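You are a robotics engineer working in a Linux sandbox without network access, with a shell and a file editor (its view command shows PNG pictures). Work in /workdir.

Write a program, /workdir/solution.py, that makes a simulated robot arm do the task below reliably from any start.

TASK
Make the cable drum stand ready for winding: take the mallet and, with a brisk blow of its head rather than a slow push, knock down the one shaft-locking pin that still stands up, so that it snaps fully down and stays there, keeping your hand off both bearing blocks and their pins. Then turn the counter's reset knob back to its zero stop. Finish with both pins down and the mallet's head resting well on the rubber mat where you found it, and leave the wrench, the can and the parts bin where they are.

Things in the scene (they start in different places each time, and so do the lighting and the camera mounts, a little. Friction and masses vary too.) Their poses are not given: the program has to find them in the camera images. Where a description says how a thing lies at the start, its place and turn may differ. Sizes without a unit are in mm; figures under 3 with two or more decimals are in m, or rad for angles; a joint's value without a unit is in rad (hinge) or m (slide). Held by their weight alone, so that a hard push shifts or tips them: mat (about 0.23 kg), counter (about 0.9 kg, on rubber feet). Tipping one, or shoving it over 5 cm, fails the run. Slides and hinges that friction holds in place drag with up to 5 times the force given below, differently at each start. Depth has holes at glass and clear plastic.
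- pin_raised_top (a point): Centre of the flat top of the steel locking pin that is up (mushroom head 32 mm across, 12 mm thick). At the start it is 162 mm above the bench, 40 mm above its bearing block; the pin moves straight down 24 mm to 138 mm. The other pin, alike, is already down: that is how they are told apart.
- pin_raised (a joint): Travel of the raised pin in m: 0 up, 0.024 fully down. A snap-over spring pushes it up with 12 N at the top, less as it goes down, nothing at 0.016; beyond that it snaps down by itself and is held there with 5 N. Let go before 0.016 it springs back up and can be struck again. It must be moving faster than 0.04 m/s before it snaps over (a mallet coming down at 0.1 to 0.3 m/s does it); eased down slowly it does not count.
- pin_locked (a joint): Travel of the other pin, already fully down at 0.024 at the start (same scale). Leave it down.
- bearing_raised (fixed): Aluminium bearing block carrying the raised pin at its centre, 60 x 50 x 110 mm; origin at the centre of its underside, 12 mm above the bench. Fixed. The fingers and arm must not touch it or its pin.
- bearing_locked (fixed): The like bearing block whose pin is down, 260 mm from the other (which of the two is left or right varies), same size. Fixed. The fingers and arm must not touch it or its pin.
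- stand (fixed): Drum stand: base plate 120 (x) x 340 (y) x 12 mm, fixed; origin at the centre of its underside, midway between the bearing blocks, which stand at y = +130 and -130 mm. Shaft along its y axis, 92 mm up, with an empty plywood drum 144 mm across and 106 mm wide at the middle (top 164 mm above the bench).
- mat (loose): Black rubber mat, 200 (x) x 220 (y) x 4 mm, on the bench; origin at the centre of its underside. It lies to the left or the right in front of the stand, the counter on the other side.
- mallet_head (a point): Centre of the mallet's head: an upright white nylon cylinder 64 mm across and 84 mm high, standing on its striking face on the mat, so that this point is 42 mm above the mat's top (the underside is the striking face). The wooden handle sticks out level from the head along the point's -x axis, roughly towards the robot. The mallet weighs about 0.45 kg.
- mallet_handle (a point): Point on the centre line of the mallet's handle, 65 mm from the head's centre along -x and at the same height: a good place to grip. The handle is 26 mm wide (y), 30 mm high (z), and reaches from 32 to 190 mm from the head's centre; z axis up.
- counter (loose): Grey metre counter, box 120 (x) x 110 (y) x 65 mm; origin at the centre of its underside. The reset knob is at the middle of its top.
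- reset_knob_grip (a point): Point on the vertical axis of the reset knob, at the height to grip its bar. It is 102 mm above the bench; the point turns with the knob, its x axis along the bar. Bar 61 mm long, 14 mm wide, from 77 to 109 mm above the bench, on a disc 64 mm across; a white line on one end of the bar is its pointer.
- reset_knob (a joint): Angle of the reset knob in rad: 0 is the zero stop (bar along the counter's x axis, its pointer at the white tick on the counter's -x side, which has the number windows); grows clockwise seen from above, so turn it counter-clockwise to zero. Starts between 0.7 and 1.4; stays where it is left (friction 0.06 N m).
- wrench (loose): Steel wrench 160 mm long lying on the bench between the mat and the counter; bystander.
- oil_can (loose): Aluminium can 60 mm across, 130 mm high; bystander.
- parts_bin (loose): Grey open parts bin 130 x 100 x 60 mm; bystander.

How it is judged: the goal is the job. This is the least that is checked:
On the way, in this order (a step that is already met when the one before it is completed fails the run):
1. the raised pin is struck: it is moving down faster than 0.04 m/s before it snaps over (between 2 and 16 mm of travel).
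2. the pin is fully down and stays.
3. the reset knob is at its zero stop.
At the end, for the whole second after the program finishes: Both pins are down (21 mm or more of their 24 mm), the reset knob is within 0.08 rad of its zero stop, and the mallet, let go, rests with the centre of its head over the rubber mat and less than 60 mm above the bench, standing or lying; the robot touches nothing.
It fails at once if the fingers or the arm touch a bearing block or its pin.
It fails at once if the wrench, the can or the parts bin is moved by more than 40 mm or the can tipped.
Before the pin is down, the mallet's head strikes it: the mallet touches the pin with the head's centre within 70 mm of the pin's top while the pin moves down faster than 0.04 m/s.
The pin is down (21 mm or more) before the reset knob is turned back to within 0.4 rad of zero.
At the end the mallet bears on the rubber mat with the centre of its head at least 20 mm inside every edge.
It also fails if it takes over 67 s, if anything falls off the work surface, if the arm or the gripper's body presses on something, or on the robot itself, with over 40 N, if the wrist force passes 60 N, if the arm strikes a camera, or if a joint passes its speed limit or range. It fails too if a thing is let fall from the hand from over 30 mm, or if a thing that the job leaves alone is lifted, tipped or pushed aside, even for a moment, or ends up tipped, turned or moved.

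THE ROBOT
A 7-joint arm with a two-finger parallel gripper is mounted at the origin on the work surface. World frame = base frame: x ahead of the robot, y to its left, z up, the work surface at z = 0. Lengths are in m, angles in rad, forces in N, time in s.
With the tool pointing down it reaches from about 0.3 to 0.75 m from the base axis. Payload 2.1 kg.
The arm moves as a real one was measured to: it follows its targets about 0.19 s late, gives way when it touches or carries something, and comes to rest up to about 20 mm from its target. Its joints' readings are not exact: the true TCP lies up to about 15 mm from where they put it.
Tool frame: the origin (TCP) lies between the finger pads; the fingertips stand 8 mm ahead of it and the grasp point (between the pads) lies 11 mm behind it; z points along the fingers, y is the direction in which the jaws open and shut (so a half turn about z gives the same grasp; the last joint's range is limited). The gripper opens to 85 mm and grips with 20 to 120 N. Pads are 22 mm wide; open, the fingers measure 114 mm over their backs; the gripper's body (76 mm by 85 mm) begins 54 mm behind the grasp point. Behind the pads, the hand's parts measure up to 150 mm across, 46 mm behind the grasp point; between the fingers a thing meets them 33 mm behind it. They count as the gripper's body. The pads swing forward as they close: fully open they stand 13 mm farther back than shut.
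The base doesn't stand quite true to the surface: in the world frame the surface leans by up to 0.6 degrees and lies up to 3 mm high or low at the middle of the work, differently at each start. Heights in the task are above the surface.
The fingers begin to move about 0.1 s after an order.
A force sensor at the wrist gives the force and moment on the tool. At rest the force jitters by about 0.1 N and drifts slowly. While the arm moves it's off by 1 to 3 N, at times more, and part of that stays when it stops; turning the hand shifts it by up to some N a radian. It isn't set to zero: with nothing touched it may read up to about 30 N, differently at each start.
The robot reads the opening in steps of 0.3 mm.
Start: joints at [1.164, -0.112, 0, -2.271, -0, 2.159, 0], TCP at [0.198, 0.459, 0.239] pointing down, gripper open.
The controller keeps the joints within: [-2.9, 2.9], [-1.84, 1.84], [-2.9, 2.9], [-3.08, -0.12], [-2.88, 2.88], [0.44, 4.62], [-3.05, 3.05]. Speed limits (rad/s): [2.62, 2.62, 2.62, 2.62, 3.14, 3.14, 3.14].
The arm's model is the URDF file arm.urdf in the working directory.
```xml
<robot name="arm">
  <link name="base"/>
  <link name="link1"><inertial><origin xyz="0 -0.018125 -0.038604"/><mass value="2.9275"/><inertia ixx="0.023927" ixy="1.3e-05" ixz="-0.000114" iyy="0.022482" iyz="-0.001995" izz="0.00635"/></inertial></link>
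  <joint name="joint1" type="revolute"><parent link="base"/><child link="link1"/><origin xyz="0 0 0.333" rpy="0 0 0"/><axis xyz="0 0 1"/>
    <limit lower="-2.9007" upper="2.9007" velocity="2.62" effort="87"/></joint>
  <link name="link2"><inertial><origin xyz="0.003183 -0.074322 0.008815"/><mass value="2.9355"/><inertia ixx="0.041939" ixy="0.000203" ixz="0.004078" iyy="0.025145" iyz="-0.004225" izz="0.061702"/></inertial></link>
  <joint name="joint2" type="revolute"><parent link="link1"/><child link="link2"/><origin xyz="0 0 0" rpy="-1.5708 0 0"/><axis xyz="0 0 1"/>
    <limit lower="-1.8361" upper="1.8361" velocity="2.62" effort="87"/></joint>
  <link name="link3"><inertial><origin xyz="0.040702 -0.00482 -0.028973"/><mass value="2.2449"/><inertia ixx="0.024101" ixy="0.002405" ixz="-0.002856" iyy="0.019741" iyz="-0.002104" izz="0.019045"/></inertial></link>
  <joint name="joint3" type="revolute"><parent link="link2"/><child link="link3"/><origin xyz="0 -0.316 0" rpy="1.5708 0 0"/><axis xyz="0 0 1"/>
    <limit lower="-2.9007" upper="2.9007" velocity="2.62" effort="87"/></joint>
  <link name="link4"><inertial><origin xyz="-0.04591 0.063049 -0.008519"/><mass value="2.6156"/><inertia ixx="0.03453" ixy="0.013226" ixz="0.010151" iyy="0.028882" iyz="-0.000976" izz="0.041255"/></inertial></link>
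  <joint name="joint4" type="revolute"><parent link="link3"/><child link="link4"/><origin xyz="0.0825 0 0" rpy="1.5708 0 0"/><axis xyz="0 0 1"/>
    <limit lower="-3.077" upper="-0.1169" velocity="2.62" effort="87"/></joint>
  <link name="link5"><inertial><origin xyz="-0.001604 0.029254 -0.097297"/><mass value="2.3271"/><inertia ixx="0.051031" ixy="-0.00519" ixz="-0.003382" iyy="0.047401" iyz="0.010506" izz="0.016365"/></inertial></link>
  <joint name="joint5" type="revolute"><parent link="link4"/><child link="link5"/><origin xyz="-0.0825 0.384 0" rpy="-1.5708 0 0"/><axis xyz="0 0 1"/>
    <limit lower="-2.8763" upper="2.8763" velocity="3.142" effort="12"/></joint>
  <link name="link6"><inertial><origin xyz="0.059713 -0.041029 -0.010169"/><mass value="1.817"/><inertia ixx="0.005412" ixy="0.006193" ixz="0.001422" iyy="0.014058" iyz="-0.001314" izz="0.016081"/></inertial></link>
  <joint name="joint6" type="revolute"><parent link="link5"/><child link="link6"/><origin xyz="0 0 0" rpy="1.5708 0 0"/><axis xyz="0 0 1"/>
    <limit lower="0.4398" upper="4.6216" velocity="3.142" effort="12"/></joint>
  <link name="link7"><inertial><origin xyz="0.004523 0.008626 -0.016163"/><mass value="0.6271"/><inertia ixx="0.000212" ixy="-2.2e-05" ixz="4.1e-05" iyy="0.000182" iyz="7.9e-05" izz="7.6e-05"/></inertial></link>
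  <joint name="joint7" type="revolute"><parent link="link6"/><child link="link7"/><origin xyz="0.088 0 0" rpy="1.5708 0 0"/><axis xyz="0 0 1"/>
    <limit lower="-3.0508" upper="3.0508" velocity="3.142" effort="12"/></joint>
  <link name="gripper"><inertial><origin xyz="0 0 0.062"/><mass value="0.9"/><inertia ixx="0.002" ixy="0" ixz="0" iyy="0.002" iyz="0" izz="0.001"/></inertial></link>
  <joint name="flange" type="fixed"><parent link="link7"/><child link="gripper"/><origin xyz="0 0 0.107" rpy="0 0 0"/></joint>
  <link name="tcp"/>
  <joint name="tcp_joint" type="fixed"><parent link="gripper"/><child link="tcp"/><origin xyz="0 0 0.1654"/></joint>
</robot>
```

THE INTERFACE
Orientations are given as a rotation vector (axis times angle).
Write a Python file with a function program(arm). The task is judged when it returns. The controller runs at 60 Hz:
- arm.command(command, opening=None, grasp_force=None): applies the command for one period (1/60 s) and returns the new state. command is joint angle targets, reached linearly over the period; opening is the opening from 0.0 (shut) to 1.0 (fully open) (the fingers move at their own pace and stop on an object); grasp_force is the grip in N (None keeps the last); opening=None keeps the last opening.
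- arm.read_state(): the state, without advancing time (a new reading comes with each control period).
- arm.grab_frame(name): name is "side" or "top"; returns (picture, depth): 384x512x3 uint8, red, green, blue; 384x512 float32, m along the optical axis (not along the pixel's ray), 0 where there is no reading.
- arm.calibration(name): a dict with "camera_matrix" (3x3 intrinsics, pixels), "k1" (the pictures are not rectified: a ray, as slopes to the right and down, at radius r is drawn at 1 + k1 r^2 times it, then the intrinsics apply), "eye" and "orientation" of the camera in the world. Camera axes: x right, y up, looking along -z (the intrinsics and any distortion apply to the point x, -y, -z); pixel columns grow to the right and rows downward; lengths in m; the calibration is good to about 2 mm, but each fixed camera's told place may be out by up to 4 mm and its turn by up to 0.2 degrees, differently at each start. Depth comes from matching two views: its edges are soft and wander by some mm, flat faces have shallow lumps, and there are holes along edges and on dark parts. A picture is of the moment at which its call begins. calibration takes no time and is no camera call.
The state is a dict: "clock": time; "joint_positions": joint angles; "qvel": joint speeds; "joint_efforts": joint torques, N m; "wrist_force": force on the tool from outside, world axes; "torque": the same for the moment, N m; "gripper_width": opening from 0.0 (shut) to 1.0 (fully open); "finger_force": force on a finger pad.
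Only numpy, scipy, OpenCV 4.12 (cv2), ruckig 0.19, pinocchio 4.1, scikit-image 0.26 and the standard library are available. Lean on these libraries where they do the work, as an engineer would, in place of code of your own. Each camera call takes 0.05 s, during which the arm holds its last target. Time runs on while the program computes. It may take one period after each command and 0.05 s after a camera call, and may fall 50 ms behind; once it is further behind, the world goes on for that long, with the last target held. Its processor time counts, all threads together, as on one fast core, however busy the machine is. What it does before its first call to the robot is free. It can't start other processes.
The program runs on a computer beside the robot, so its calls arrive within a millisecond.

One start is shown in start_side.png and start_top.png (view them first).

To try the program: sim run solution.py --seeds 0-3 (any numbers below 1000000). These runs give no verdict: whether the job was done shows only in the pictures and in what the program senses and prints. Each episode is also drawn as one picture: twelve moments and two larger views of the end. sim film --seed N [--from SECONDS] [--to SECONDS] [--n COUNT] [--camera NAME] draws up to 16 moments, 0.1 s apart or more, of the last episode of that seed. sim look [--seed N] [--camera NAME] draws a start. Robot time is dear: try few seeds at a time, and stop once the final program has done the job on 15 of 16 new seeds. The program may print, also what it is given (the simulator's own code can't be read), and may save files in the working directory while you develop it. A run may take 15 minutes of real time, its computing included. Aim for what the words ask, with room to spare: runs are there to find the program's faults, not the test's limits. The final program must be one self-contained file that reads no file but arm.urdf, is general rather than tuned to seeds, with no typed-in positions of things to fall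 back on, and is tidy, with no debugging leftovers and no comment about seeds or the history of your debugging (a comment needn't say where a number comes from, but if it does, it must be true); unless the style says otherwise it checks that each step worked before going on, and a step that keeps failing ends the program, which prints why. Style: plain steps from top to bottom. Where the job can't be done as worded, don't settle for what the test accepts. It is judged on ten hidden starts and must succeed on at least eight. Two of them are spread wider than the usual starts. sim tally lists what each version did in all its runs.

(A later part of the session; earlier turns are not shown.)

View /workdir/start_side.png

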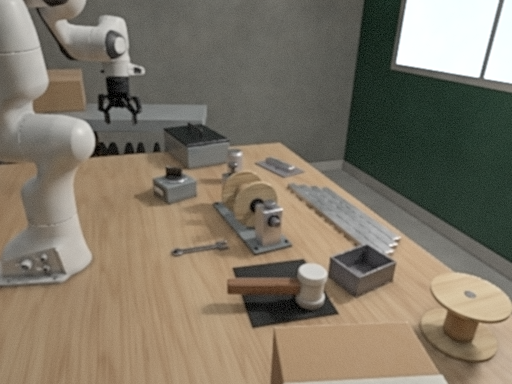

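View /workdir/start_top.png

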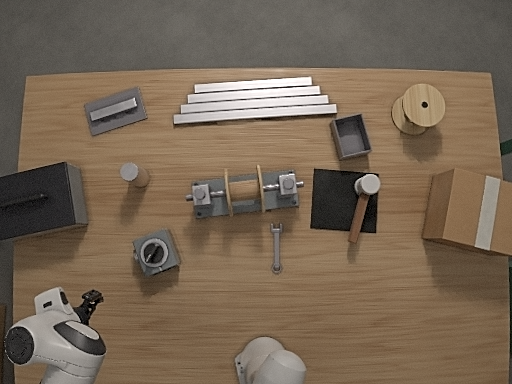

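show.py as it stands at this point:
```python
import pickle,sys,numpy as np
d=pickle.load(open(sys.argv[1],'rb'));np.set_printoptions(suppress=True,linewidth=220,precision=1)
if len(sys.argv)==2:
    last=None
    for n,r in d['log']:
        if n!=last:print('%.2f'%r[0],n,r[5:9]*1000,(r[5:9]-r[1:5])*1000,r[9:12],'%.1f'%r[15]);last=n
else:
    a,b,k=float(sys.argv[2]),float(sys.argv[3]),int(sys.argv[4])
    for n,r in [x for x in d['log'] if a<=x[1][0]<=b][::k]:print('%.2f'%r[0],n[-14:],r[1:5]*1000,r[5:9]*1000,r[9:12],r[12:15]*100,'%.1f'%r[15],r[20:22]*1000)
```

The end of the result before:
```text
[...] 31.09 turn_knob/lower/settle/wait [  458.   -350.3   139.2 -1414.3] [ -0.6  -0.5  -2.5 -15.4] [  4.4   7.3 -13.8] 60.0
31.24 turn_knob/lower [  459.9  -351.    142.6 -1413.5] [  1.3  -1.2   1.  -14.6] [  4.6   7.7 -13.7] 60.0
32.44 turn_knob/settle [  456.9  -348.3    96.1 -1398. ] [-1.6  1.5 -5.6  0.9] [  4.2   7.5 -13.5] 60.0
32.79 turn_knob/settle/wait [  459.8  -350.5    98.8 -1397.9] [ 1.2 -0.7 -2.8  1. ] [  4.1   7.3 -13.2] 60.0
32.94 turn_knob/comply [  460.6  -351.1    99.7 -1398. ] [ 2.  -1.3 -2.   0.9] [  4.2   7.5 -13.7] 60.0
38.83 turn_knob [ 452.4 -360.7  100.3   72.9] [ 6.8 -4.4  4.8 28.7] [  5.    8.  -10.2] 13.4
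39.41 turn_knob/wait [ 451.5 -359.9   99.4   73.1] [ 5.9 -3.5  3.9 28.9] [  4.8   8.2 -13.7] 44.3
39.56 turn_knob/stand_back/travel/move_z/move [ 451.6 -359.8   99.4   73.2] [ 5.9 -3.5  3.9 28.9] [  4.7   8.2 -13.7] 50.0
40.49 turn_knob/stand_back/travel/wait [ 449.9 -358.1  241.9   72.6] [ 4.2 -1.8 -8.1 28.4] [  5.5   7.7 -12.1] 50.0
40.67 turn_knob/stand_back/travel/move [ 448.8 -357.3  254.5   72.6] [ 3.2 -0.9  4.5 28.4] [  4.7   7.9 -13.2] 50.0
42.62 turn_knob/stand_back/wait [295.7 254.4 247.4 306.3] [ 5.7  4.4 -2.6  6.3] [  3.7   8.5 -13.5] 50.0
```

```bash
cd /workdir; f=data/r_389892.pkl; python show.py $f 8.9 10.3 5; echo; python show.py $f 17.1 18 1; echo; python show.py $f 25.1 26.3 6; echo; python show.py $f 33.5 39.6 6
```

```text
8.90 pick_up_mallet [361.7 353.4  45.7 -39.7] [359.8 350.2  47.1 -47.3] [  4.5   7.9 -13.9] [ 21.1 -18.   -2.5] 56.0 [-6.5 -7.8]
8.98 pick_up_mallet [361.7 353.4  45.7 -39.7] [359.8 350.2  47.1 -47.3] [  4.5   7.8 -13.7] [ 21.  -17.7  -2.7] 49.1 [-6.5 -7.8]
9.07 pick_up_mallet [361.7 353.4  45.7 -39.7] [359.8 350.2  47.1 -47.4] [  4.7   7.9 -13.9] [ 21.1 -17.7  -3. ] 42.6 [-6.5 -7.8]
9.15 pick_up_mallet [361.7 353.4  45.7 -39.7] [359.8 350.2  47.2 -47.4] [  4.6   7.9 -13.8] [ 20.8 -17.7  -2.2] 35.7 [-6.4 -7.8]
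9.23 pick_up_mallet [361.7 353.4  45.7 -39.7] [359.8 350.2  47.1 -47.3] [  4.    9.3 -13.6] [71.3 -0.7 -1.5] 29.1 [-6.5 -7.8]
9.32 up_mallet/wait [361.7 353.4  45.7 -39.7] [360.  350.8  47.5 -46.7] [-1.5  5.9 -5.6] [ -6.1 124.8   2.6] 24.6 [-5.6 -6.7]
9.40 up_mallet/wait [361.7 353.4  45.7 -39.7] [360.  351.   47.6 -46.6] [ 1.8  5.9 -9.5] [-20.3  45.2  -6.9] 24.3 [-5.4 -6.5]
9.48 up_mallet/wait [361.7 353.4  45.7 -39.7] [360.  350.9  47.6 -46.6] [ 2.   5.7 -9.6] [-30.4  37.9  -9.8] 24.3 [-5.4 -6.5]
9.57 up_mallet/wait [361.7 353.4  45.7 -39.7] [359.9 351.   47.6 -46.5] [ 2.   5.9 -9.6] [-23.7  37.1  -8.5] 24.3 [-5.4 -6.5]
9.65 up_mallet/wait [361.7 353.4  45.7 -39.7] [360.  351.   47.6 -46.5] [ 1.7  5.7 -9.4] [-22.1  44.5  -7.6] 24.3 [-5.4 -6.4]
9.73 up_mallet/wait [361.7 353.4  45.7 -39.7] [359.9 351.   47.6 -46.5] [ 1.8  5.9 -9.7] [-23.1  40.5  -8.2] 24.3 [-5.4 -6.5]
9.82 el/move_z/move [361.7 353.4  45.7 -39.7] [359.9 351.   47.6 -46.5] [ 1.9  5.9 -9.7] [-23.8  41.9  -8.2] 24.3 [-5.4 -6.5]
9.90 el/move_z/move [361.7 353.4  47.7 -39.7] [360.  351.   47.6 -46.6] [ 1.8  5.9 -9.7] [-24.   41.5  -7.2] 24.3 [-5.4 -6.5]
9.98 el/move_z/move [361.7 353.4  56.8 -39.7] [360.  350.9  47.6 -46.6] [ 1.9  5.9 -9.7] [-23.3  40.7  -8.1] 24.3 [-5.4 -6.5]
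10.07 el/move_z/move [361.7 353.4  73.9 -39.7] [360.1 351.1  47.9 -46.6] [  2.6   5.5 -13.4] [-37.3  34.7 -12.2] 24.3 [-5. -6.]
10.15 el/move_z/move [361.7 353.4  94.6 -39.7] [360.8 351.8  49.  -46.5] [  4.3   8.2 -19.5] [25.3  6.4 -2.3] 24.3 [-4.  -5.1]
10.23 el/move_z/move [361.7 353.4 115.4 -39.7] [361.8 352.8  54.1 -46.5] [  3.6   8.2 -20.2] [23.3  9.1 -2.2] 24.3 [-6.4 -7.4]

17.10 in_down/strike [ 608.  -233.   252.6 -325.9] [ 609.2 -233.6  256.3 -325.7] [  4.8   7.9 -17.7] [18.9  7.6 -0.9] 24.3 [-4.1 -0.1]
17.12 in_down/strike [ 608.  -233.   251.1 -325.9] [ 609.2 -233.5  256.4 -325.6] [  4.7   7.9 -17.7] [18.6  8.1  0.5] 24.3 [-4.2 -0.1]
17.13 in_down/strike [ 608.  -233.   249.3 -325.9] [ 609.1 -233.5  256.4 -325.6] [  4.6   7.9 -17.6] [18.8  8.2  0.1] 24.3 [-4.1 -0. ]
17.15 in_down/strike [ 608.  -233.   247.1 -325.9] [ 609.1 -233.5  256.5 -325.7] [  4.4   7.7 -17.7] [19.   8.6 -0.5] 24.3 [-4.  -0.1]
17.17 in_down/strike [ 608.  -233.   244.6 -325.9] [ 609.2 -233.5  256.6 -325.6] [  4.6   7.8 -17.5] [18.6  5.8 -0.5] 24.3 [-4.  -0.1]
17.18 in_down/strike [ 608.  -233.   241.8 -325.9] [ 609.1 -233.6  256.5 -325.7] [  4.7   7.7 -17.5] [17.9  5.5 -0.4] 24.3 [-4.  -0.1]
17.20 in_down/strike [ 608.  -233.   238.6 -325.9] [ 609.1 -233.5  256.5 -325.7] [  5.2   7.4 -17.4] [15.4  0.4 -0.1] 24.3 [-4.1 -0. ]
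17.22 in_down/strike [ 608.  -233.   235.1 -325.9] [ 609.  -233.5  256.4 -325.7] [  4.9   7.6 -17.4] [16.5  2.9  0.1] 24.3 [-4.3  0. ]
17.23 in_down/strike [ 608.  -233.   231.4 -325.9] [ 608.8 -233.4  256.1 -325.7] [  5.    7.4 -16.9] [15.8  0.7 -0.9] 24.3 [-4.9  0.3]
17.25 in_down/strike [ 608.  -233.   227.5 -325.9] [ 608.6 -233.3  255.7 -325.7] [  4.9   7.6 -16.8] [14.5 -3.7 -0.3] 24.3 [-5.6  0.5]
17.27 in_down/strike [ 608.  -233.   223.4 -325.9] [ 608.2 -233.1  255.2 -325.6] [  5.2   7.6 -16.6] [15.  -2.7 -1.1] 24.3 [-6.6  0.9]
17.28 in_down/strike [ 608.  -233.   219.3 -325.9] [ 607.7 -233.   254.5 -325.7] [  5.1   7.7 -16.4] [14.7 -4.2 -0.4] 24.3 [-8.   1.4]
17.30 in_down/strike [ 608.  -233.   215.1 -325.9] [ 607.1 -232.8  253.7 -325.7] [  4.7   7.6 -16.5] [15.1 -2.  -0.7] 24.3 [-9.6  2. ]
17.32 in_down/strike [ 608.  -233.   211.  -325.9] [ 606.5 -232.5  252.6 -325.7] [  4.7   7.7 -16.5] [17.1  4.6 -0.4] 24.3 [-11.4   2.8]
17.33 in_down/strike [ 608.  -233.   206.8 -325.9] [ 605.8 -232.3  251.3 -325.7] [  4.8   7.8 -16.6] [17.8  6.5 -0.3] 24.3 [-12.9   3.3]
17.35 in_down/strike [ 608.  -233.   202.6 -325.9] [ 605.2 -232.   249.8 -325.6] [  4.8   7.7 -16.7] [18.1  4.8 -0.3] 24.3 [-14.3   3.8]
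17.37 in_down/strike [ 608.  -233.   198.5 -325.9] [ 604.7 -231.9  248.1 -325.7] [  4.7   7.7 -16.5] [18.2  6.1 -0.2] 24.3 [-15.1   4.1]
17.38 in_down/strike [ 608.  -233.   194.3 -325.9] [ 604.1 -231.6  246.1 -325.6] [  4.7   7.5 -16.5] [17.8  5.6 -0.8] 24.3 [-15.9   4.4]
17.40 in_down/strike [ 608.  -233.   190.2 -325.9] [ 603.6 -231.4  243.8 -325.7] [  4.2   7.8 -16.1] [18.   6.2 -0.8] 24.3 [-16.4   4.6]
17.42 in_down/strike [ 608.  -233.   186.3 -325.9] [ 603.2 -231.3  241.4 -325.6] [  4.2   7.9 -16.8] [18.1  5.9 -1.1] 24.3 [-16.7   4.7]
17.43 in_down/strike [ 608.  -233.   182.5 -325.9] [ 602.7 -231.1  238.6 -325.7] [  4.3   7.6 -16.8] [18.   5.8 -0.2] 24.3 [-17.    4.8]
17.45 in_down/strike [ 608.  -233.   178.9 -325.9] [ 602.3 -231.   235.6 -325.7] [  4.3   7.8 -16.6] [18.1  6.3 -0.5] 24.3 [-17.1   4.9]
17.47 in_down/strike [ 608.  -233.   175.7 -325.9] [ 601.9 -230.8  232.4 -325.7] [  4.9   7.8 -16.6] [17.7  5.5 -1.3] 24.3 [-17.5   5. ]
17.48 in_down/strike [ 608.  -233.   172.7 -325.9] [ 601.6 -230.7  229.  -325.7] [  5.1   8.3 -17.1] [17.8  5.6 -0.4] 24.3 [-17.6   5. ]
17.50 in_down/strike [ 608.  -233.   170.1 -325.9] [ 601.2 -230.6  225.3 -325.7] [  4.5   8.3 -16.5] [17.2  5.4 -0.7] 24.3 [-17.9   5.1]
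17.52 in_down/strike [ 608.  -233.   167.9 -325.9] [ 600.9 -230.4  221.5 -325.6] [  4.8   8.8 -17.6] [17.5  5.4 -0.5] 24.3 [-18.2   5.2]
17.53 in_down/strike [ 608.  -233.   165.9 -325.9] [ 600.6 -230.3  217.5 -325.7] [  4.9   8.5 -18.2] [17.6  4.4 -1.1] 24.3 [-18.5   5.4]
17.55 in_down/strike [ 608.  -233.   164.3 -325.9] [ 600.3 -230.2  213.5 -325.6] [  4.7   8.6 -18.1] [17.8  4.2 -0.6] 24.3 [-19.    5.6]
17.57 in_down/strike [ 608.  -233.   163.1 -325.9] [ 600.  -230.1  209.3 -325.6] [  4.4   9.4 -18.6] [17.4  3.7 -0.2] 24.3 [-19.6   5.8]
17.58 in_down/strike [ 608.  -233.   162.1 -325.9] [ 599.7 -230.   205.1 -325.6] [  1.8  10.  -11.5] [27.8 40.9  4.1] 24.3 [-20.3   6. ]
17.60 in_down/strike [ 608.  -233.   161.5 -325.9] [ 599.7 -230.   201.2 -325.6] [  2.7   8.9 -11. ] [-12.1 -17.5  -2.5] 24.3 [-20.    5.8]
17.62 in_down/strike [ 608.  -233.   161.1 -325.9] [ 600.  -230.1  197.9 -325.5] [  4.6   9.1 -13.6] [ 17.5 -12.1   0.9] 24.3 [-18.5   5.2]
17.63 in_down/strike [ 608.  -233.   160.9 -325.9] [ 600.2 -230.3  194.7 -325.7] [  4.8   8.9 -15.3] [ 14.  -15.4   1.7] 24.3 [-17.6   4.9]
17.65 in_down/strike [ 608.  -233.   160.8 -325.9] [ 600.3 -230.2  191.7 -325.5] [  5.6   8.6 -17. ] [ 16.  -28.7   2. ] 24.3 [-17.2   4.7]
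17.67 in_down/strike [ 608.  -233.   160.8 -325.9] [ 600.3 -230.2  188.7 -325.6] [  4.9   8.1 -17.9] [ 11.2 -10.2  -1.2] 24.3 [-17.3   4.8]
17.68 in_down/strike [ 608.  -233.   160.8 -325.9] [ 600.1 -230.2  185.7 -325.6] [  4.2   8.2 -18.3] [15.9 -2.9 -0.5] 24.3 [-18.   5.]
17.70 ke/move_z/move [ 608.  -233.   185.7 -325.9] [ 599.7 -230.1  182.7 -325.6] [  4.    7.6 -18.7] [15.2  0.8 -1. ] 24.3 [-19.3   5.6]
17.72 ke/move_z/move [ 608.  -233.   185.7 -325.9] [ 599.5 -230.   180.1 -325.6] [-4.  11.3  1.7] [-5.8 58.  -3.4] 24.3 [-20.3   5.9]
17.73 ke/move_z/move [ 608.  -233.   185.9 -325.9] [ 599.8 -230.1  178.5 -325.3] [ 1.6 10.4 -5.1] [ 43.  -15.5 -22.1] 24.3 [-19.2   5.4]
17.75 ke/move_z/move [ 608.  -233.   186.2 -325.9] [ 600.4 -230.4  177.9 -325.1] [-1.7  9.3  1.2] [-25.1  78.1 -10.6] 24.3 [-17.1   4.3]
17.77 ke/move_z/move [ 608.  -233.   186.8 -325.9] [ 600.9 -230.7  178.1 -325.1] [ 1.5  8.7 -5.3] [ 5.2 14.1 -2.7] 24.3 [-15.1   3.5]
17.78 ke/move_z/move [ 608.  -233.   187.7 -325.9] [ 601.4 -231.   179.  -325.3] [  5.3   7.4 -17. ] [  6.2 -33.3  -0.1] 24.3 [-13.4   2.9]
17.80 ke/move_z/move [ 608.  -233.   188.8 -325.9] [ 601.7 -231.1  179.8 -325.3] [  4.8   7.7 -18.3] [16.  13.  -0.5] 24.3 [-12.3   2.5]
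17.82 ke/move_z/move [ 608.  -233.   190.3 -325.9] [ 602.  -231.3  180.6 -325.4] [  4.4   7.6 -17.7] [20.8  4.9 -0.1] 24.3 [-11.1   2. ]
17.83 ke/move_z/move [ 608.  -233.   192.2 -325.9] [ 602.3 -231.5  181.3 -325.5] [  4.6   7.8 -17.9] [13.8  6.  -1.4] 24.3 [-9.9  1.6]
17.85 ke/move_z/move [ 608.  -233.   194.3 -325.9] [ 602.6 -231.6  182.1 -325.6] [  4.8   8.1 -18.3] [18.5  3.  -0.5] 24.3 [-8.7  1.1]
17.87 ke/move_z/move [ 608.  -233.   196.8 -325.9] [ 602.9 -231.8  182.8 -325.6] [  4.8   7.9 -18.1] [15.5  4.4 -0.9] 24.3 [-7.7  0.8]
17.88 ke/move_z/move [ 608.  -233.   199.6 -325.9] [ 603.2 -231.9  183.6 -325.7] [  4.8   8.2 -18.4] [20.2  3.2 -0.3] 24.3 [-6.9  0.5]
17.90 ke/move_z/move [ 608.  -233.   202.8 -325.9] [ 603.4 -231.9  184.4 -325.5] [  4.7   8.3 -18.5] [20.   4.2 -0.5] 24.3 [-6.3  0.2]
17.92 ke/move_z/move [ 608.  -233.   206.1 -325.9] [ 603.6 -232.   185.2 -325.6] [  4.7   8.2 -18.6] [19.7  5.1 -0.3] 24.3 [-5.9  0.1]
17.93 ke/move_z/move [ 608.  -233.   209.6 -325.9] [ 603.8 -232.   186.1 -325.6] [  4.5   8.1 -18.5] [18.2  6.1 -1.4] 24.3 [-5.7  0. ]
17.95 ke/move_z/move [ 608.  -233.   213.3 -325.9] [ 604.  -232.1  187.1 -325.5] [  4.4   8.4 -18.6] [17.6  7.  -0.6] 24.3 [-5.7  0. ]
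17.97 ke/move_z/move [ 608.  -233.   217.  -325.9] [ 604.1 -232.2  188.2 -325.5] [  4.5   8.2 -18.7] [19.3  6.3 -0.3] 24.3 [-5.9  0. ]
17.98 ke/move_z/move [ 608.  -233.   220.8 -325.9] [ 604.3 -232.2  189.5 -325.6] [  4.    8.3 -19.3] [19.9  6.5 -0.8] 24.3 [-6.1  0.2]
18.00 ke/move_z/move [ 608.  -233.   224.4 -325.9] [ 604.4 -232.3  190.9 -325.6] [  4.3   8.4 -19.5] [21.2  6.2 -0.6] 24.3 [-6.4  0.3]

25.10 ck/touch/lower [354.7 350.9  50.9 -46.5] [351.4 348.   56.6 -46.6] [  4.5   8.  -18. ] [27.1 -0.1 -2.6] 24.3 [-17.8 -16.8]
25.20 ck/touch/lower [354.7 350.9  48.4 -46.5] [351.4 348.   52.3 -46.6] [  4.8   7.9 -17.9] [27.2 -0.1 -2.2] 24.3 [-18.  -16.8]
25.30 ck/touch/lower [354.7 350.9  45.9 -46.5] [351.3 347.8  48.6 -46.6] [  4.7   7.8 -17.9] [27.8  0.3 -2.5] 24.3 [-18.2 -17.1]
25.40 llet_back/wait [354.7 350.9  46.9 -46.5] [351.1 348.   47.1 -47.6] [  1.1   4.3 -10.1] [-75.4  69.9 -16.8] 24.3 [-18.3 -17.1]
25.50 llet_back/wait [354.7 350.9  46.9 -46.5] [351.2 348.2  47.2 -49. ] [  1.7   5.7 -12.1] [-39.7  61.  -10.7] 24.3 [-18.1 -16.9]
25.60 ut_mallet_back [354.7 350.9  46.9 -46.5] [351.2 348.2  47.2 -49. ] [  1.5   5.4 -12. ] [-38.9  67.  -10.2] 24.3 [-18.1 -17. ]
25.70 ut_mallet_back [354.7 350.9  46.9 -46.5] [351.2 348.2  47.2 -49.2] [  4.8   7.7 -16.8] [ 20.4 -12.8  -3.3] 25.4 [-17.9 -16.8]
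25.80 ut_mallet_back [354.7 350.9  46.9 -46.5] [352.9 349.9  48.3 -49. ] [  4.3   7.8 -14. ] [ 21.8 -18.8  -3.2] 32.3 [-14.  -12.8]
25.90 ut_mallet_back [354.7 350.9  46.9 -46.5] [355.  351.9  50.  -49. ] [  4.7   8.2 -13.6] [ 22.1 -19.8  -2.2] 39.1 [-10.3  -9.2]
26.00 ut_mallet_back [354.7 350.9  46.9 -46.5] [356.  352.9  50.8 -49. ] [  4.7   8.1 -13.5] [ 22.6 -18.5  -2.4] 45.7 [-8.5 -7.4]
26.10 ut_mallet_back [354.7 350.9  46.9 -46.5] [356.2 353.1  51.  -49. ] [  4.6   7.9 -13.4] [ 20.8 -17.   -3.2] 52.6 [-8.1 -7.1]
26.20 ut_mallet_back [354.7 350.9  46.9 -46.5] [356.2 353.1  51.  -49. ] [  4.5   7.8 -13.6] [ 20.9 -18.5  -2.1] 59.4 [-8.1 -7. ]
26.30 llet_back/wait [354.7 350.9  46.9 -46.5] [356.2 353.1  51.  -48.9] [  4.7   8.  -13.7] [ 21.4 -17.5  -2.3] 66.0 [-8.1 -7.1]

33.51 rn_knob/comply [  458.6  -349.8   101.7 -1398.9] [  460.9  -351.3   100.3 -1397.9] [  4.3   7.6 -13.5] [ 23.9 -12.2   7.1] 42.0 [-5.3 -0.1]
33.61 rn_knob/comply [  458.6  -349.8   101.7 -1398.9] [  460.9  -351.3   100.3 -1398. ] [  4.3   7.4 -13.5] [ 23.7 -11.7   6.7] 38.0 [-5.2 -0.2]
33.71 rn_knob/comply [  458.6  -349.8   101.7 -1398.9] [  460.9  -351.3   100.3 -1397.9] [  4.3   7.4 -13.6] [ 23.8 -11.7   7.1] 34.0 [-5.3 -0.1]
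33.81 rn_knob/comply [  458.6  -349.8   101.7 -1398.9] [  460.9  -351.3   100.3 -1397.9] [  4.3   7.5 -13.6] [ 23.8 -11.    7.2] 30.0 [-5.3 -0.1]
33.91 rn_knob/comply [  458.6  -349.8   101.7 -1398.9] [  460.9  -351.3   100.3 -1397.9] [  4.4   7.4 -13.7] [ 23.8 -11.7   6.8] 26.0 [-5.2 -0.1]
34.01 rn_knob/comply [  458.6  -349.8   101.7 -1398.9] [  460.8  -351.3   100.3 -1397.9] [  4.4   7.3 -13.7] [ 23.6 -11.4   6. ] 22.0 [-5.3 -0.1]
34.11 rn_knob/comply [  457.6  -349.8   102.  -1398.9] [  460.4  -351.5   100.5 -1398.3] [ -0.1   8.1 -12.5] [ 40.7 101.6  12.6] 18.3 [-5.9  0.3]
34.21 rn_knob/comply [  455.7  -349.8   102.3 -1398.9] [  459.6  -352.    100.6 -1398.5] [  1.3   9.  -12.2] [83.2 62.1 30.7] 14.3 [-7.   1.1]
34.31 rn_knob/comply [  455.4  -349.7   102.1 -1398.9] [  459.6  -352.    100.6 -1394.9] [  4.6   7.1 -14.7] [  8.7 -32.5  20.3] 13.7 [-6.9  1.1]
34.41 rn_knob/comply [  455.4  -349.7   101.8 -1398.9] [  459.6  -351.9   100.6 -1394.2] [  4.8   7.2 -14.9] [ 12.5 -36.2  18.9] 13.7 [-6.9  1.1]
34.51 rn_knob/comply [  455.4  -349.7   101.5 -1398.9] [  459.6  -351.9   100.6 -1394.1] [  4.7   6.8 -14.9] [  7.5 -31.5  18.6] 13.7 [-6.9  1.2]
34.61 rn_knob/comply [  455.4  -349.7    98.1 -1398.9] [  459.6  -352.    100.6 -1394.2] [  4.7   7.  -14.9] [ 10.4 -34.6  18.6] 13.7 [-6.9  1.2]
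34.71 rn_knob/comply [  455.4  -349.7    94.8 -1398.9] [  459.6  -351.9   100.6 -1394.1] [  4.8   7.  -14.9] [ 10.  -33.6  18.9] 13.7 [-6.9  1.2]
34.81 rn_knob/comply [  455.4  -349.7    91.5 -1398.9] [  459.6  -351.9   100.6 -1394.1] [  5.1   6.9 -14.5] [  5.8 -39.2  18.5] 13.7 [-7.   1.2]
34.91 rn_knob/comply [  455.4  -349.7    88.6 -1398.9] [  459.6  -351.9   100.5 -1394.2] [  4.8   7.2 -12.7] [ 14.2 -32.9  19.3] 13.7 [-6.9  1.1]
35.01 rn_knob/comply [  455.4  -349.7    86.8 -1338.9] [  459.5  -351.9   100.4 -1393.3] [  4.3   7.6 -10.8] [ 29.3 -17.2  17.5] 13.7 [-6.8  1.1]
35.11 rn_knob/comply [  455.4  -349.7    85.8 -1278.9] [  459.6  -351.9   100.4 -1370.4] [ 3.4  8.7 -7.3] [ 62.3  21.9 -15.4] 13.4 [-6.3  0.7]
35.21 rn_knob/comply [  454.4  -349.4    86.3 -1218.9] [  459.5  -352.    100.3 -1332.5] [-0.7  9.  -3.6] [ 67.  125.9 -20.7] 13.4 [-6.4  0.8]
35.31 rn_knob/comply [  452.5  -349.1    87.7 -1158.9] [  459.   -352.    100.4 -1282. ] [-0.1  8.7 -4.3] [ 56.7  93.  -21.3] 13.4 [-6.6  0.9]
35.41 rn_knob/comply [  451.2  -348.9    88.5 -1098.9] [  458.5  -352.2   100.4 -1225.5] [ 1.6  8.3 -6.5] [ 40.5  61.5 -20.8] 13.4 [-6.8  1.1]
35.51 rn_knob/comply [  450.2  -348.9    88.6 -1038.9] [  457.9  -352.4   100.3 -1166.8] [ 2.2  7.7 -6.5] [ 29.6  48.9 -21. ] 13.4 [-7.1  1.4]
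35.61 rn_knob/comply [ 449.7 -348.9   88.6 -978.9] [  457.5  -352.6   100.4 -1107.1] [ 2.5  7.5 -7.1] [ 19.6  42.3 -21.2] 13.4 [-7.2  1.5]
35.71 rn_knob/comply [ 449.3 -348.9   88.6 -918.9] [  457.   -352.8   100.3 -1047.3] [ 2.5  7.6 -7.4] [ 11.6  43.8 -22.2] 13.4 [-7.4  1.7]
35.81 rn_knob/comply [ 449.  -348.9   88.6 -858.9] [ 456.5 -353.1  100.3 -987.5] [ 3.3  7.8 -7.5] [  3.1  48.  -21.7] 13.4 [-7.6  1.7]
35.91 rn_knob/comply [ 448.5 -348.9   88.6 -798.9] [ 456.1 -353.4  100.3 -927.8] [ 2.8  6.9 -7.3] [ -5.8  50.3 -22.8] 13.4 [-7.6  1.8]
36.01 rn_knob/comply [ 448.1 -348.9   88.6 -738.9] [ 455.7 -353.8  100.3 -868.1] [ 2.9  7.  -7.1] [-13.   53.9 -22.3] 13.4 [-7.6  1.8]
36.11 rn_knob/comply [ 447.8 -348.9   88.5 -678.9] [ 455.3 -354.2  100.3 -808.3] [ 2.7  7.1 -7. ] [-10.   55.6 -22.8] 13.4 [-7.1  1.4]
36.21 rn_knob/comply [ 447.3 -348.9   88.6 -618.9] [ 454.9 -354.5  100.3 -748.5] [ 2.7  6.1 -7.8] [-31.1  55.9 -23.6] 13.4 [-6.9  1.2]
36.31 rn_knob/comply [ 446.8 -349.    88.6 -558.9] [ 454.6 -354.8  100.3 -688.6] [ 2.9  6.2 -7.4] [-36.9  59.3 -23.6] 13.4 [-6.5  1. ]
36.41 rn_knob/comply [ 446.4 -349.2   88.6 -498.9] [ 454.2 -355.2  100.3 -628.8] [ 2.8  6.9 -8.2] [-44.9  58.5 -24.5] 13.4 [-6.   0.6]
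36.51 rn_knob/comply [ 446.1 -349.4   88.6 -438.9] [ 454.  -355.6  100.3 -568.9] [ 3.6  6.1 -7.7] [-50.6  59.1 -25.4] 13.4 [-5.6  0.3]
36.61 rn_knob/comply [ 446.  -349.7   88.6 -378.9] [ 453.7 -356.1  100.3 -509.1] [ 3.2  6.3 -7.9] [-58.6  60.3 -25.6] 13.4 [-5.2 -0. ]
36.71 rn_knob/comply [ 445.9 -349.9   88.6 -318.9] [ 453.5 -356.5  100.3 -449.2] [ 3.1  5.9 -8.1] [-67.9  60.9 -26. ] 13.4 [-4.8 -0.3]
36.81 rn_knob/comply [ 445.7 -350.2   88.5 -258.9] [ 453.2 -357.   100.3 -389.5] [ 3.3  5.6 -8.1] [-75.9  58.8 -26.6] 13.4 [-4.4 -0.7]
36.91 rn_knob/comply [ 445.5 -350.8   88.5 -198.9] [ 453.  -357.5  100.3 -329.7] [ 4.   5.7 -8.8] [-83.5  55.2 -27.7] 13.4 [-3.9 -1.1]
37.01 rn_knob/comply [ 445.5 -351.2   88.3 -138.9] [ 452.8 -358.   100.3 -269.8] [ 4.4  5.6 -8.9] [-91.3  50.5 -28.6] 13.4 [-3.2 -1.7]
37.11 rn_knob/comply [ 445.5 -351.9   87.9  -78.9] [ 452.7 -358.5  100.3 -209.8] [ 3.9  4.9 -9.3] [-99.8  45.1 -28.9] 13.4 [-2.5 -2.3]
37.21 rn_knob/comply [ 445.5 -352.7   87.3  -56.4] [ 452.6 -359.   100.3 -149.9] [ 4.6  4.8 -9.8] [-106.    38.2  -29.9] 13.4 [-1.7 -3. ]
37.31 rn_knob/comply [ 445.5 -353.4   86.6  -41.4] [ 452.5 -359.4  100.3 -104.9] [ 4.8  5.2 -9.8] [-103.8   33.7  -29.9] 13.4 [-1.  -3.6]
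37.41 rn_knob/comply [ 445.5 -354.    85.8  -26.4] [ 452.5 -359.7  100.3  -77.5] [ 4.9  5.7 -9.7] [-99.8  31.  -30.2] 13.4 [-0.4 -4. ]
37.51 rn_knob/comply [ 445.5 -354.6   85.1  -11.4] [ 452.5 -359.8  100.3  -57.2] [ 4.8  5.5 -9.9] [-97.6  29.4 -30. ] 13.4 [-0.1 -4.2]
37.61 rn_knob/comply [ 445.5 -355.1   84.3    3.6] [ 452.4 -360.   100.3  -40. ] [ 4.8  5.8 -9.6] [-93.4  28.3 -30.2] 13.4 [ 0.2 -4.6]
37.71 rn_knob/comply [ 445.5 -355.6   83.7   18.6] [ 452.4 -360.1  100.3  -23.9] [ 4.9  6.  -9.3] [-89.6  26.6 -30. ] 13.4 [ 0.5 -4.7]
37.81 rn_knob/comply [ 445.6 -355.7   83.4   33.6] [ 452.4 -360.3  100.3   -8.2] [ 4.7  6.3 -8.9] [-78.7  21.1 -29.6] 13.4 [ 0.8 -5. ]
37.91 rn_knob/comply [ 445.6 -355.9   83.1   48.6] [ 452.5 -360.3  100.3    7.2] [ 4.9  5.9 -8.9] [-83.6  20.4 -30.7] 13.4 [ 1.1 -5.2]
38.01 rn_knob/comply [ 445.6 -356.2   82.7   63.6] [ 452.4 -360.5  100.3   22.2] [ 5.   6.4 -9. ] [-83.   18.8 -30.6] 13.4 [ 1.4 -5.4]
38.11 rn_knob/comply [ 445.6 -356.3   82.3   78.6] [ 452.4 -360.5  100.3   37.3] [ 4.9  6.2 -8.8] [-82.7  17.9 -30.6] 13.4 [ 1.7 -5.6]
38.21 rn_knob/comply [ 445.6 -356.6   82.1   93.6] [ 452.4 -360.6  100.2   51.8] [ 4.6  7.2 -7.8] [-50.4  32.3 -38.8] 13.4 [ 1.8 -5.8]
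38.31 rn_knob/comply [ 445.6 -356.5   82.1  108.6] [ 452.4 -360.6  100.2   64.5] [ 4.5  8.  -7. ] [-31.4  34.1 -48.7] 13.4 [ 1.8 -5.8]
38.41 rn_knob/comply [ 445.6 -356.5   85.2   44.3] [ 452.4 -360.7  100.2   74. ] [ 4.7  7.8 -6.6] [-29.3  26.7 -42.8] 13.4 [ 1.7 -5.7]
38.51 rn_knob/comply [ 445.6 -356.4   88.3   44.3] [ 452.3 -360.7  100.2   73. ] [ 4.6  8.2 -6.7] [-21.4  20.7 -37.9] 13.4 [ 1.8 -5.8]
38.61 rn_knob/comply [ 445.6 -356.4   91.3   44.3] [ 452.4 -360.7  100.3   73.1] [ 4.8  8.1 -7.3] [-26.6  20.7 -37.7] 13.4 [ 1.8 -5.8]
38.71 rn_knob/comply [ 445.6 -356.4   93.7   44.3] [ 452.3 -360.7  100.2   72.9] [ 5.1  8.2 -8.8] [-31.9  14.  -38. ] 13.4 [ 1.8 -5.8]
38.81 rn_knob/comply [ 445.6 -356.4   95.5   44.3] [ 452.4 -360.7  100.3   73. ] [ 4.9  8.  -9.9] [-35.1  17.6 -32.3] 13.4 [ 1.9 -5.9]
38.91 turn_knob [ 445.6 -356.4   95.5   44.3] [ 452.4 -360.8  100.3   72.9] [  5.1   7.7 -10.7] [-37.8  14.6 -32.7] 13.4 [ 2.  -5.9]
39.01 turn_knob [ 445.6 -356.4   95.5   44.3] [ 452.2 -360.3  100.    73.1] [  4.8   7.9 -13.7] [ 14.4 -14.6  -3.6] 18.9 [ 1.4 -5.3]
39.11 turn_knob [ 445.6 -356.4   95.5   44.3] [ 451.7 -360.    99.6   73.1] [  4.6   8.3 -13.8] [ 12.8 -13.   -3.7] 25.1 [ 0.6 -4.7]
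39.21 turn_knob [ 445.6 -356.4   95.5   44.3] [ 451.6 -359.9   99.4   73.2] [  4.6   8.3 -13.5] [ 14.6 -14.2  -3.9] 31.4 [ 0.2 -4.4]
39.31 turn_knob [ 445.6 -356.4   95.5   44.3] [ 451.6 -359.9   99.4   73.2] [  4.8   8.3 -13.6] [ 14.8 -14.3  -2.9] 38.0 [ 0.2 -4.4]
39.41 turn_knob/wait [ 445.6 -356.4   95.5   44.3] [ 451.5 -359.9   99.4   73.1] [  4.8   8.2 -13.7] [ 14.  -14.5  -3.5] 44.3 [ 0.1 -4.4]
39.51 turn_knob/wait [ 445.6 -356.4   95.5   44.3] [ 451.6 -359.9   99.4   73.2] [  4.7   8.2 -13.7] [ 14.4 -14.2  -3.4] 50.0 [ 0.2 -4.4]
```

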